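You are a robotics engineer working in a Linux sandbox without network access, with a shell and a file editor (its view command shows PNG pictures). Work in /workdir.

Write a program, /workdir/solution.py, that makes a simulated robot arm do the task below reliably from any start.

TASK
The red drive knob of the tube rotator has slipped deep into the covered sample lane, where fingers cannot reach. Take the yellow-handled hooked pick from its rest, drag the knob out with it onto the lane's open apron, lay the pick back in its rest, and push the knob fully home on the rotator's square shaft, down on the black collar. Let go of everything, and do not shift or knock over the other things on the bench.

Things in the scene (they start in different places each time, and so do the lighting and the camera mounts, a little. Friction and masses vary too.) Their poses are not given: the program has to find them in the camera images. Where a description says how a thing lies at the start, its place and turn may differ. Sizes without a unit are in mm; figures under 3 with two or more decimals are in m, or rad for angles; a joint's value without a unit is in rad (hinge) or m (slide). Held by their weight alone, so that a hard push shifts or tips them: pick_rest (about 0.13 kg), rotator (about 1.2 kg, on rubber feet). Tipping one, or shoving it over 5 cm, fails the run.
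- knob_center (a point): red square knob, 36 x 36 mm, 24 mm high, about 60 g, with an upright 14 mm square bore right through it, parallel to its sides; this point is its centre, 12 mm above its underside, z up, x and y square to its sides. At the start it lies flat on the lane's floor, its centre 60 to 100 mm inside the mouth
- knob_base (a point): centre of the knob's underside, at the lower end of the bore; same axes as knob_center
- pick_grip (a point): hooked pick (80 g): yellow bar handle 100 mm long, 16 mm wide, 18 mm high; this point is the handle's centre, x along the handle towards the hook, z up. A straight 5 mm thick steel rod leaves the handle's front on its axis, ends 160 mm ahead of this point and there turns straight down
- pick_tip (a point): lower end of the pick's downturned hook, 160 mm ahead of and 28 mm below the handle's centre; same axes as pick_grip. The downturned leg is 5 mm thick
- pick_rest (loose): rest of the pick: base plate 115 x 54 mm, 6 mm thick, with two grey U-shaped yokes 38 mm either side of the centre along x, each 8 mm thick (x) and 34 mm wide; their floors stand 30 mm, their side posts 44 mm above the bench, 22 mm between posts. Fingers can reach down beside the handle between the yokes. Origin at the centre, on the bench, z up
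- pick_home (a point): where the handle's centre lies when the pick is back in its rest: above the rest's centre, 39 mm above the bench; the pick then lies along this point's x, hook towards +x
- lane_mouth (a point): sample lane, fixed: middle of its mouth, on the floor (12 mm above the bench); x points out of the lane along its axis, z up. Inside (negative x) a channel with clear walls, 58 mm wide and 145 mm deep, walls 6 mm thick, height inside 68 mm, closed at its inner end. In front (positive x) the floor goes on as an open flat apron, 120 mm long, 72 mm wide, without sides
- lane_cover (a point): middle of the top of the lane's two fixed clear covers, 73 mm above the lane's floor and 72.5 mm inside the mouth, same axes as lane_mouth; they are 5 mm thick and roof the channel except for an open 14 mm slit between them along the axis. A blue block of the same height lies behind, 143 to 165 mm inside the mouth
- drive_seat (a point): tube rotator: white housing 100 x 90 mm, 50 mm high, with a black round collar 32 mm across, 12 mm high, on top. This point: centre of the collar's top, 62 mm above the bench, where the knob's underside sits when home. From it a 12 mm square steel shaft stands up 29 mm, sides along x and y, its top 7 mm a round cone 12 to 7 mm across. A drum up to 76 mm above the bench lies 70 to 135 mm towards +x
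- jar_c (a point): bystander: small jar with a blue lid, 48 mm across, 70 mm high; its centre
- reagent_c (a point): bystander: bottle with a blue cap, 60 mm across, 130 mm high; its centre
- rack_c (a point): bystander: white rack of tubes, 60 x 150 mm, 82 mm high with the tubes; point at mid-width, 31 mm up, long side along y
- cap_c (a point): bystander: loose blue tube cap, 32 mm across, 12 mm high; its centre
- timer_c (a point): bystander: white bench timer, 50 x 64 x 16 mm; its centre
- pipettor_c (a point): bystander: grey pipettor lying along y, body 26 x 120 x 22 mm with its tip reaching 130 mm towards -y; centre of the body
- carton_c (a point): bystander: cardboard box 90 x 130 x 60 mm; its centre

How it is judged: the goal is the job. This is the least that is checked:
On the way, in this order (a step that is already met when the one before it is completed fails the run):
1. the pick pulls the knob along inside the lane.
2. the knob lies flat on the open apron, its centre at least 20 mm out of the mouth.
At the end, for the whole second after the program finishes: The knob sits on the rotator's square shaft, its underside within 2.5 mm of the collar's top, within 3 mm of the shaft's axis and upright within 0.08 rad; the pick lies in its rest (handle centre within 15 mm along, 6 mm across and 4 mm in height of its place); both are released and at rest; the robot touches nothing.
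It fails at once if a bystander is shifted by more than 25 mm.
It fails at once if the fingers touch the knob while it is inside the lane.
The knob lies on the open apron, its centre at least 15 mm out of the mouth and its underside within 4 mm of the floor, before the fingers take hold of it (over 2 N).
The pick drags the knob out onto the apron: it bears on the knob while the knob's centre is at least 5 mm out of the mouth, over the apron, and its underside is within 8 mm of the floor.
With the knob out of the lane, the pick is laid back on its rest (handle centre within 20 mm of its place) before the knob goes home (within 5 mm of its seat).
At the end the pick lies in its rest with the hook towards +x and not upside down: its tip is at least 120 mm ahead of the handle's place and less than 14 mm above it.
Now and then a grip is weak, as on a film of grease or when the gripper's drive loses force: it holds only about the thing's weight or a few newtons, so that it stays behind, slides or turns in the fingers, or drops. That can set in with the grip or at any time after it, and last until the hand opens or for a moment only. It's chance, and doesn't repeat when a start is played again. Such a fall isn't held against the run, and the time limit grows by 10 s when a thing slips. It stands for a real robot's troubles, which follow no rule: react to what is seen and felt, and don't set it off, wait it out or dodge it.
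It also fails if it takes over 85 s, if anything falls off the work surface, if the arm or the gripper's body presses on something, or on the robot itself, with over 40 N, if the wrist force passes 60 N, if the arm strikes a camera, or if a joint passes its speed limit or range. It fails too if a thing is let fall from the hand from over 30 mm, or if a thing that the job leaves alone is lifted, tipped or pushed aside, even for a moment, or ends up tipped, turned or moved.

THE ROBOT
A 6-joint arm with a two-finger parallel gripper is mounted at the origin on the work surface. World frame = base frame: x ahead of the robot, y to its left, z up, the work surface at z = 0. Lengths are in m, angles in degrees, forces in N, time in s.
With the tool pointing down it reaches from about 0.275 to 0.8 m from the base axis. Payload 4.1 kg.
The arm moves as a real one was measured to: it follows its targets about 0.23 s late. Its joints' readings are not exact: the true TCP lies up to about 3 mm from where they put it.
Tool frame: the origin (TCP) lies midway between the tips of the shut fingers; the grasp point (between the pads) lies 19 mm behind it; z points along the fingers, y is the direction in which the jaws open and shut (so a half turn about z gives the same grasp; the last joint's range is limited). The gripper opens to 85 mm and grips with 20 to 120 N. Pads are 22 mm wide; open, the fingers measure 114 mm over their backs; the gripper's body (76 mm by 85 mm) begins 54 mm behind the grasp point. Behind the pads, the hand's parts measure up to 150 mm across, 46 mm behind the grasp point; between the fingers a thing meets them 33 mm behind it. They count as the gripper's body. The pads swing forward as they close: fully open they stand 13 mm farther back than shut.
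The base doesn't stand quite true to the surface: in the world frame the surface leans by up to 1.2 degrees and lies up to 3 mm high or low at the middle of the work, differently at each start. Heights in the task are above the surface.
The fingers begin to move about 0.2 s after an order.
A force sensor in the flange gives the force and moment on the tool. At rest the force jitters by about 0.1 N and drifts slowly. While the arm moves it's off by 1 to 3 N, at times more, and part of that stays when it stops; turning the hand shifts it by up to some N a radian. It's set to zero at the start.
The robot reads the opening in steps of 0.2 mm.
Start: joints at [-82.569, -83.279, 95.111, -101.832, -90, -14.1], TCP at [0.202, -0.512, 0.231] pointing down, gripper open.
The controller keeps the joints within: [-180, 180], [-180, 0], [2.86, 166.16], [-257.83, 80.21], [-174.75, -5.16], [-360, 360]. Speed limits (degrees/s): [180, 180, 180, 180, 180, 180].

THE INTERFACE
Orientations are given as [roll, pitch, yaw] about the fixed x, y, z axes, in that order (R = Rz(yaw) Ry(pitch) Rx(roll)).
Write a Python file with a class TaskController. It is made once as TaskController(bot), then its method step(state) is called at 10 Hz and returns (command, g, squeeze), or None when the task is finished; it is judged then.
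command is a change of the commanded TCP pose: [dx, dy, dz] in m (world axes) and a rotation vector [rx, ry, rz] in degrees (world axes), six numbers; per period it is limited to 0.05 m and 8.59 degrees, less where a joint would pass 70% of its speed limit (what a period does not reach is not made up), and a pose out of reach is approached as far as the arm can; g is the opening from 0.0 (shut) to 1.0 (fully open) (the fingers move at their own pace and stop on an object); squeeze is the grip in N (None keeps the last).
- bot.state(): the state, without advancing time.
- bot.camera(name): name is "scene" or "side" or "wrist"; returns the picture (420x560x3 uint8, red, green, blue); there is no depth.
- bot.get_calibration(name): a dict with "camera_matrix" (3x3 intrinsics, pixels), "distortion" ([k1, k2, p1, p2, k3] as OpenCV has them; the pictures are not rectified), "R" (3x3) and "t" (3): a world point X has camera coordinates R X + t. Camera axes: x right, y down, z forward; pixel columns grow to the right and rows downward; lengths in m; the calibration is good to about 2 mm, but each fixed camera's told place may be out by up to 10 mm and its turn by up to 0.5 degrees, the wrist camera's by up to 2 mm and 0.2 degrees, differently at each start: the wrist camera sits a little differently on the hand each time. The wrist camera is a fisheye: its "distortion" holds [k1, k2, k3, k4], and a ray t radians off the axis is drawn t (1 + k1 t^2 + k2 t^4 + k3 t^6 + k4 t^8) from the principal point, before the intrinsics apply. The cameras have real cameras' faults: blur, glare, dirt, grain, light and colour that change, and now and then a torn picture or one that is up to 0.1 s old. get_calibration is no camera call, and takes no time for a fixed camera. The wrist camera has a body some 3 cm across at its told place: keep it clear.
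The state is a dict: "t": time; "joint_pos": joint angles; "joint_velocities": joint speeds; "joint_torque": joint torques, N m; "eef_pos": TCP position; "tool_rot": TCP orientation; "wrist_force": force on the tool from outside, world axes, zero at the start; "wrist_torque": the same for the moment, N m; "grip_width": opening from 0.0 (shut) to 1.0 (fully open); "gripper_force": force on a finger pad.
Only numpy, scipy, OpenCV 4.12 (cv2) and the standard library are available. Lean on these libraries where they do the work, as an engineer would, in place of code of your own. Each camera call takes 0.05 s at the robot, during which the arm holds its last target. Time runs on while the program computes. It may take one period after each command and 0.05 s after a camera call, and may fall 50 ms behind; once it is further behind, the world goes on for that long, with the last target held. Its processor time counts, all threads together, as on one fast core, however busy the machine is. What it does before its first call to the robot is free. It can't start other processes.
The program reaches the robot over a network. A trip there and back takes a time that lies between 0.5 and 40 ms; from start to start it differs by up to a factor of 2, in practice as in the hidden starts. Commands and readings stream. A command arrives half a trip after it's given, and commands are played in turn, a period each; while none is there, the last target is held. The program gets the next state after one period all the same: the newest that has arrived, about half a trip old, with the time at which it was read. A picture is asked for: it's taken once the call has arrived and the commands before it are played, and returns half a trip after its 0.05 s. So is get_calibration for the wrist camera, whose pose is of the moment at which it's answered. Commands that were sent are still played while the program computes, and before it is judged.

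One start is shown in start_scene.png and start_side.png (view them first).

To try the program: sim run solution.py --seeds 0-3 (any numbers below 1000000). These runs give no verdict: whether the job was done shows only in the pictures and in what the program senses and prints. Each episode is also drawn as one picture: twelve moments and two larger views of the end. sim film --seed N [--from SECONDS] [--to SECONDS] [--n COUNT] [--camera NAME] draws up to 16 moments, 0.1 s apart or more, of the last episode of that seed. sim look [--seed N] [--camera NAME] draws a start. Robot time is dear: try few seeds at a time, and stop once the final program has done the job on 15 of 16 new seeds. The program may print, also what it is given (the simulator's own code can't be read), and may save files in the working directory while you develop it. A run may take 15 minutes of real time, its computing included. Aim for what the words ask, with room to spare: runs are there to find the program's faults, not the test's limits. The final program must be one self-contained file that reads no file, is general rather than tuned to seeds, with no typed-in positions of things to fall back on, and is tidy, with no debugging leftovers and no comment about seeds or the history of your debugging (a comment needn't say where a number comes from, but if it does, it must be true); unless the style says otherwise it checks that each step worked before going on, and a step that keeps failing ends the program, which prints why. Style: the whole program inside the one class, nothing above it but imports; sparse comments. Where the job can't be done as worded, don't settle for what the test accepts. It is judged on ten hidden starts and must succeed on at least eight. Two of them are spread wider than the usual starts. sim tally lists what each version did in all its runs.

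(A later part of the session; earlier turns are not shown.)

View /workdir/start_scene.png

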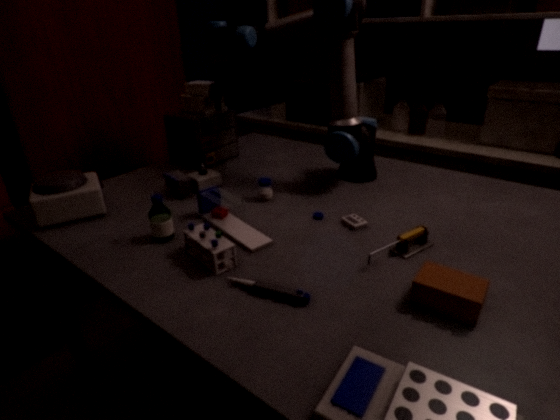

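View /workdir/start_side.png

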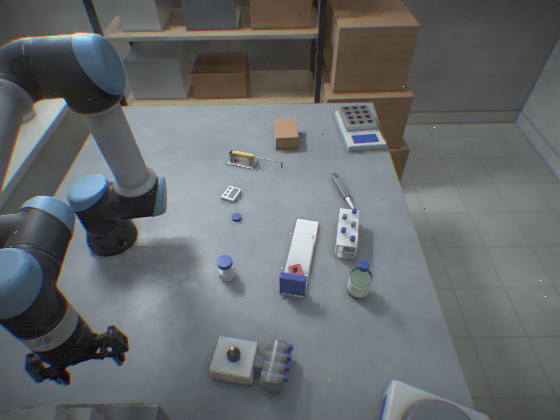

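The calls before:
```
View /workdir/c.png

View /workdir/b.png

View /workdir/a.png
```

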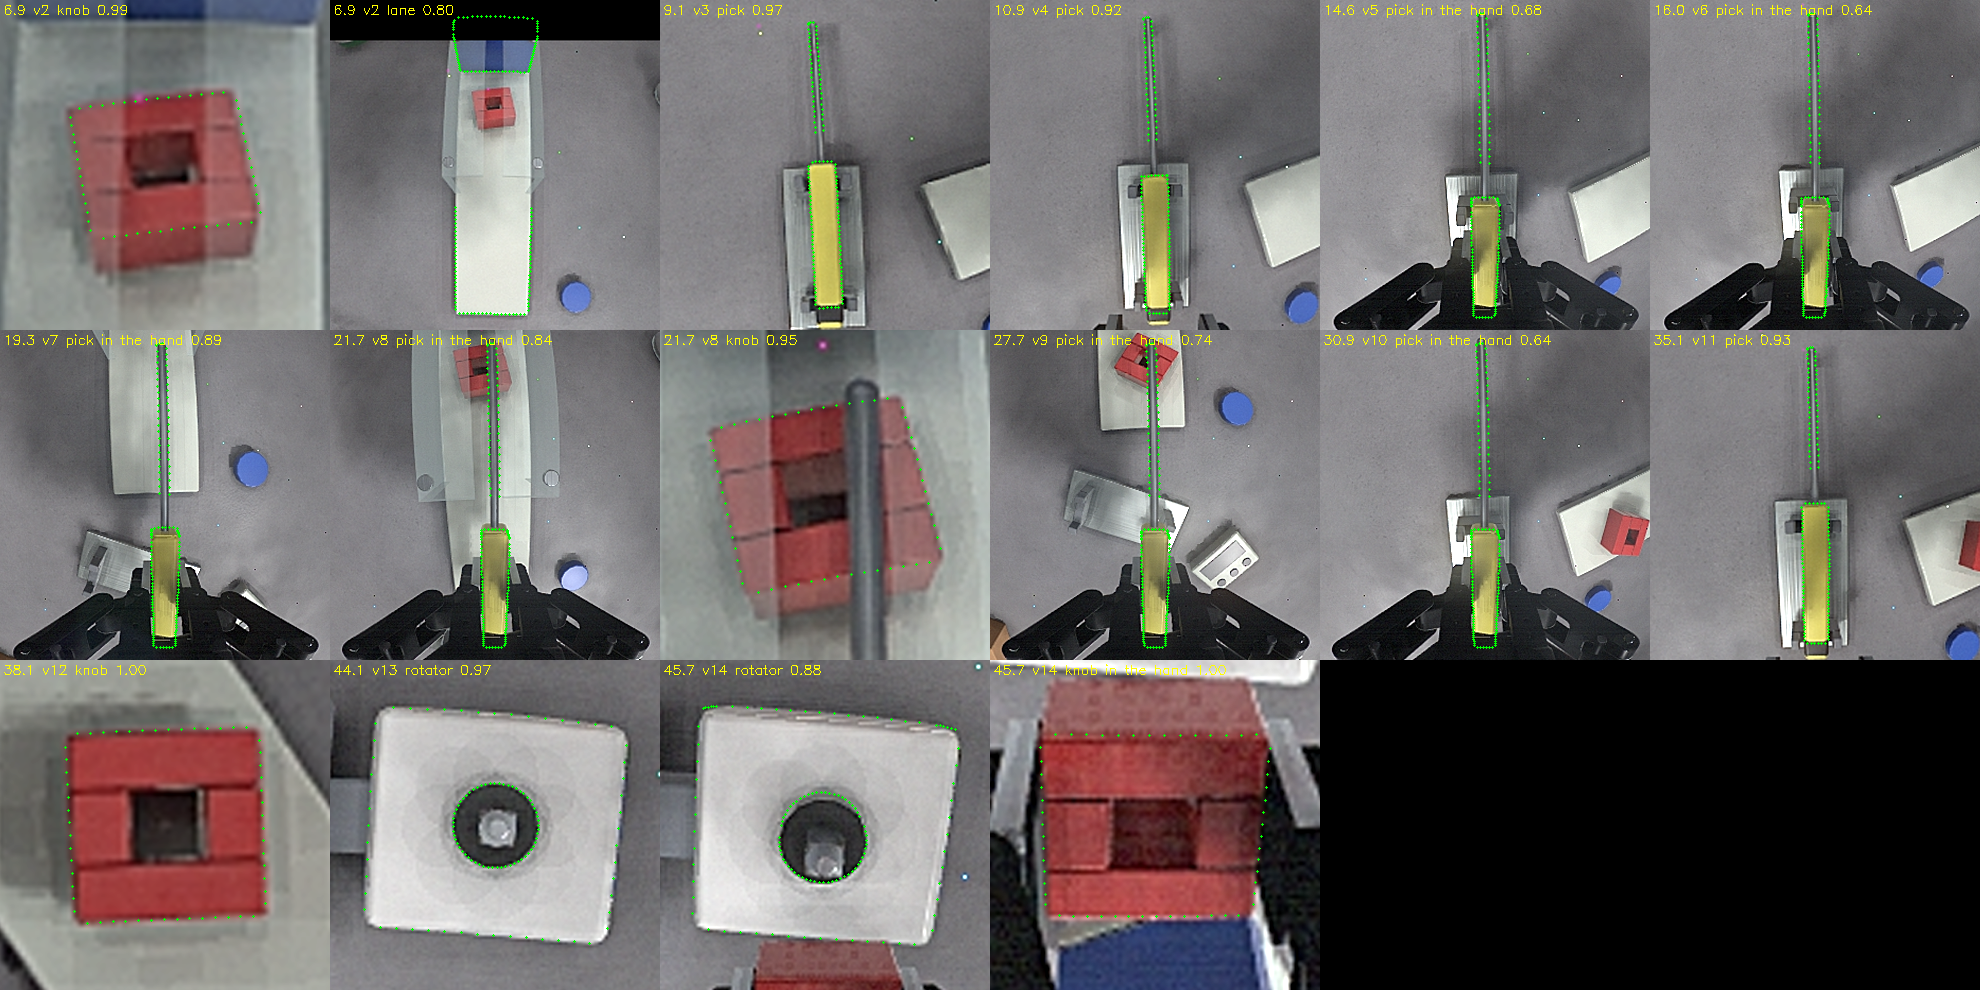

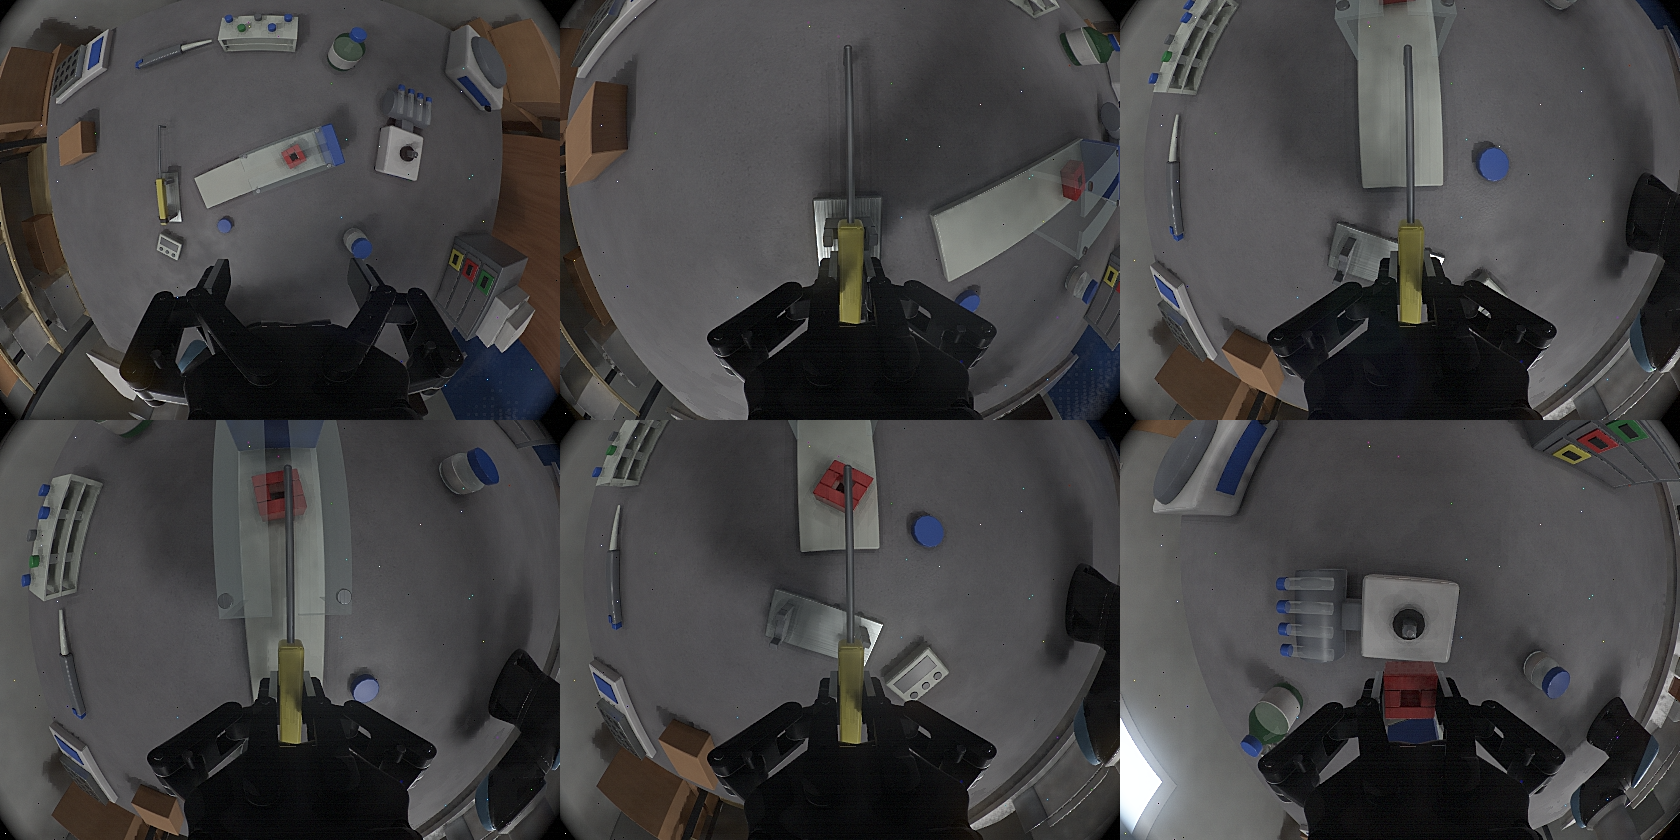

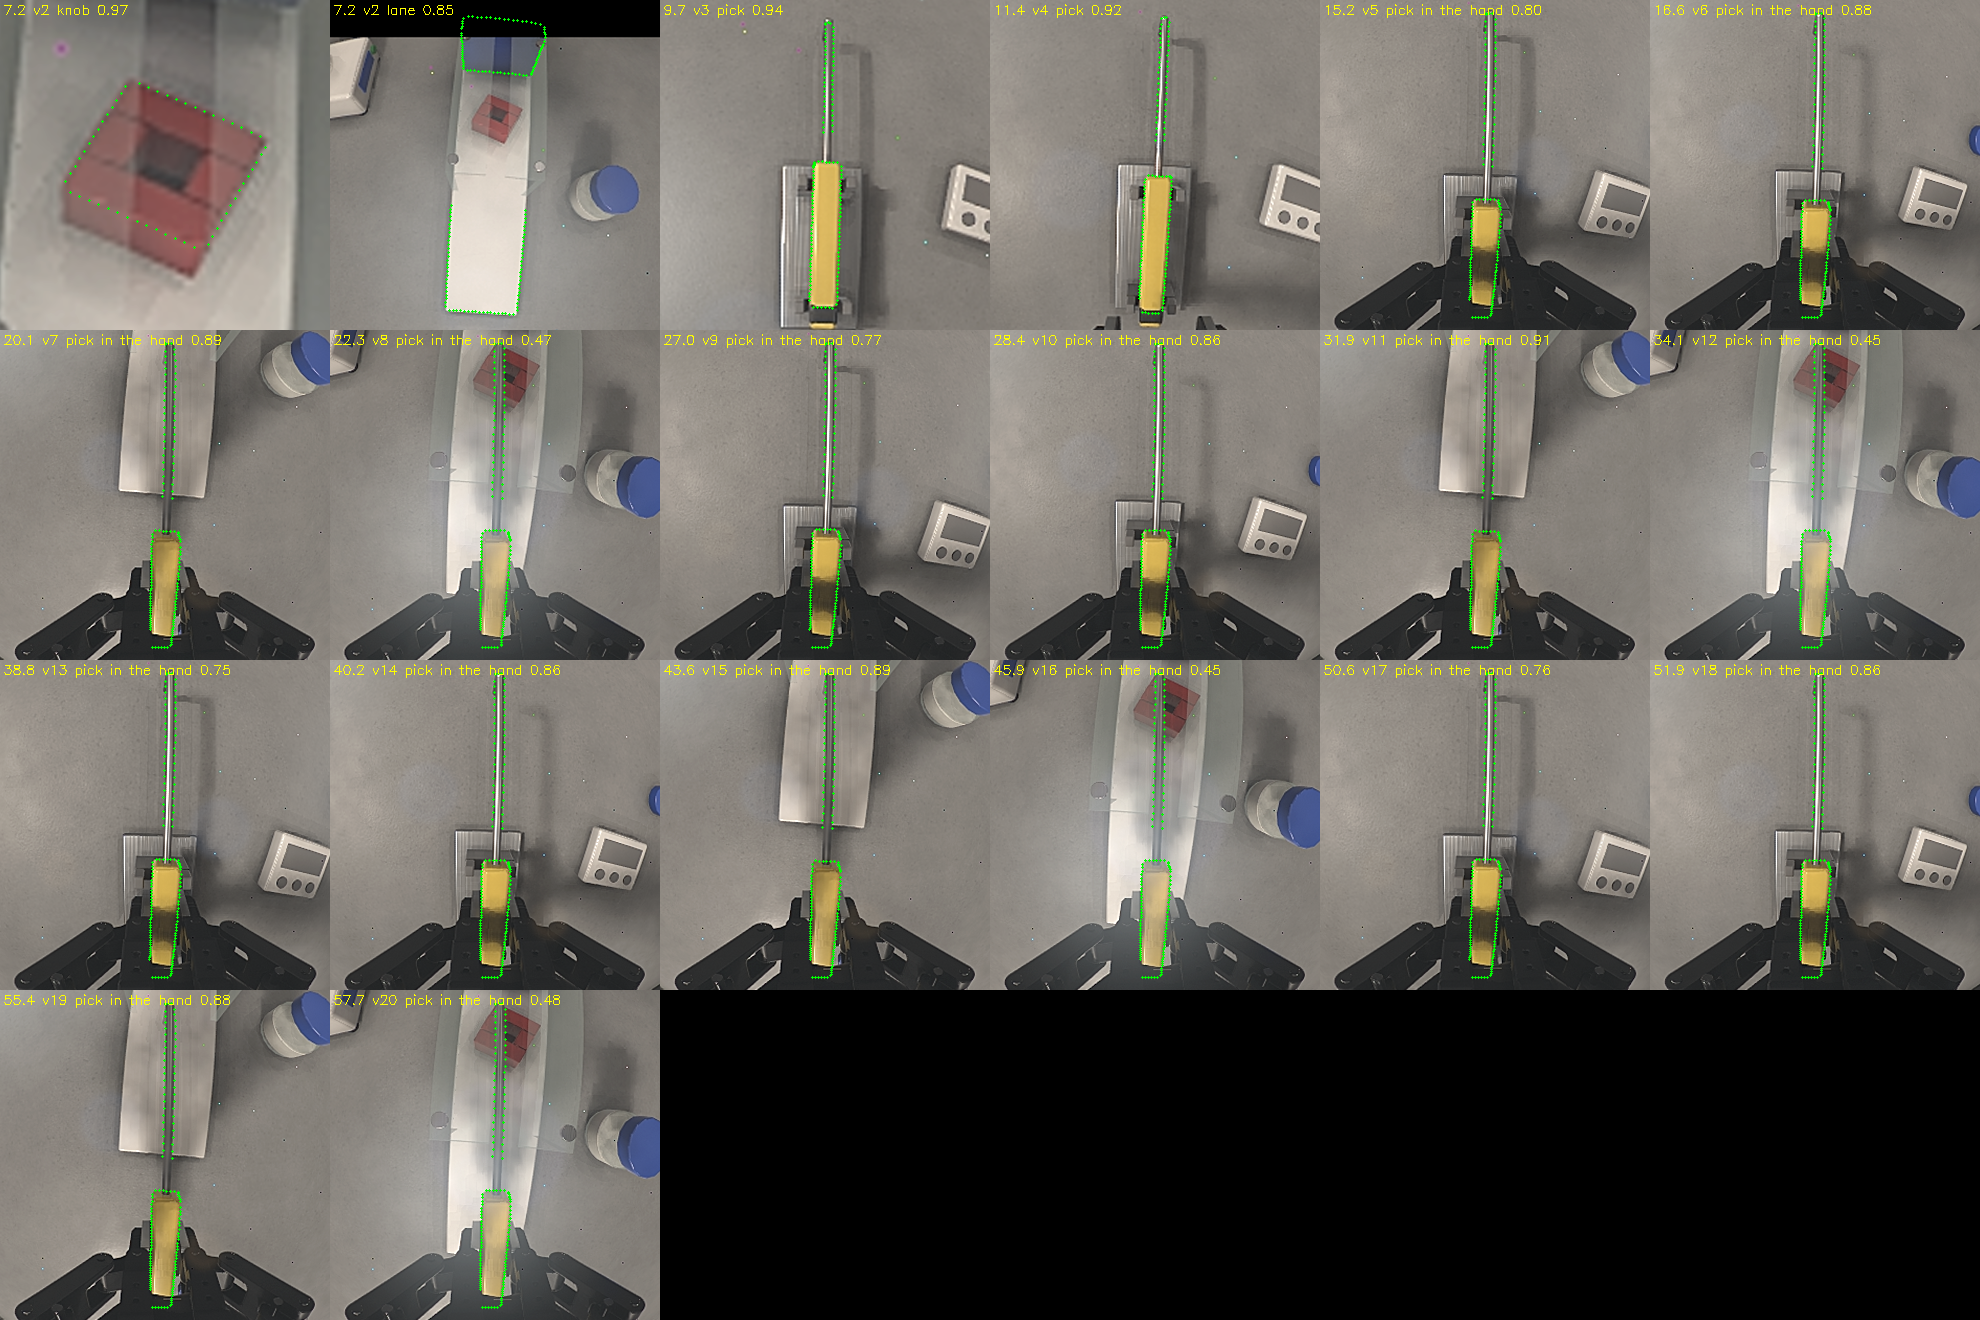

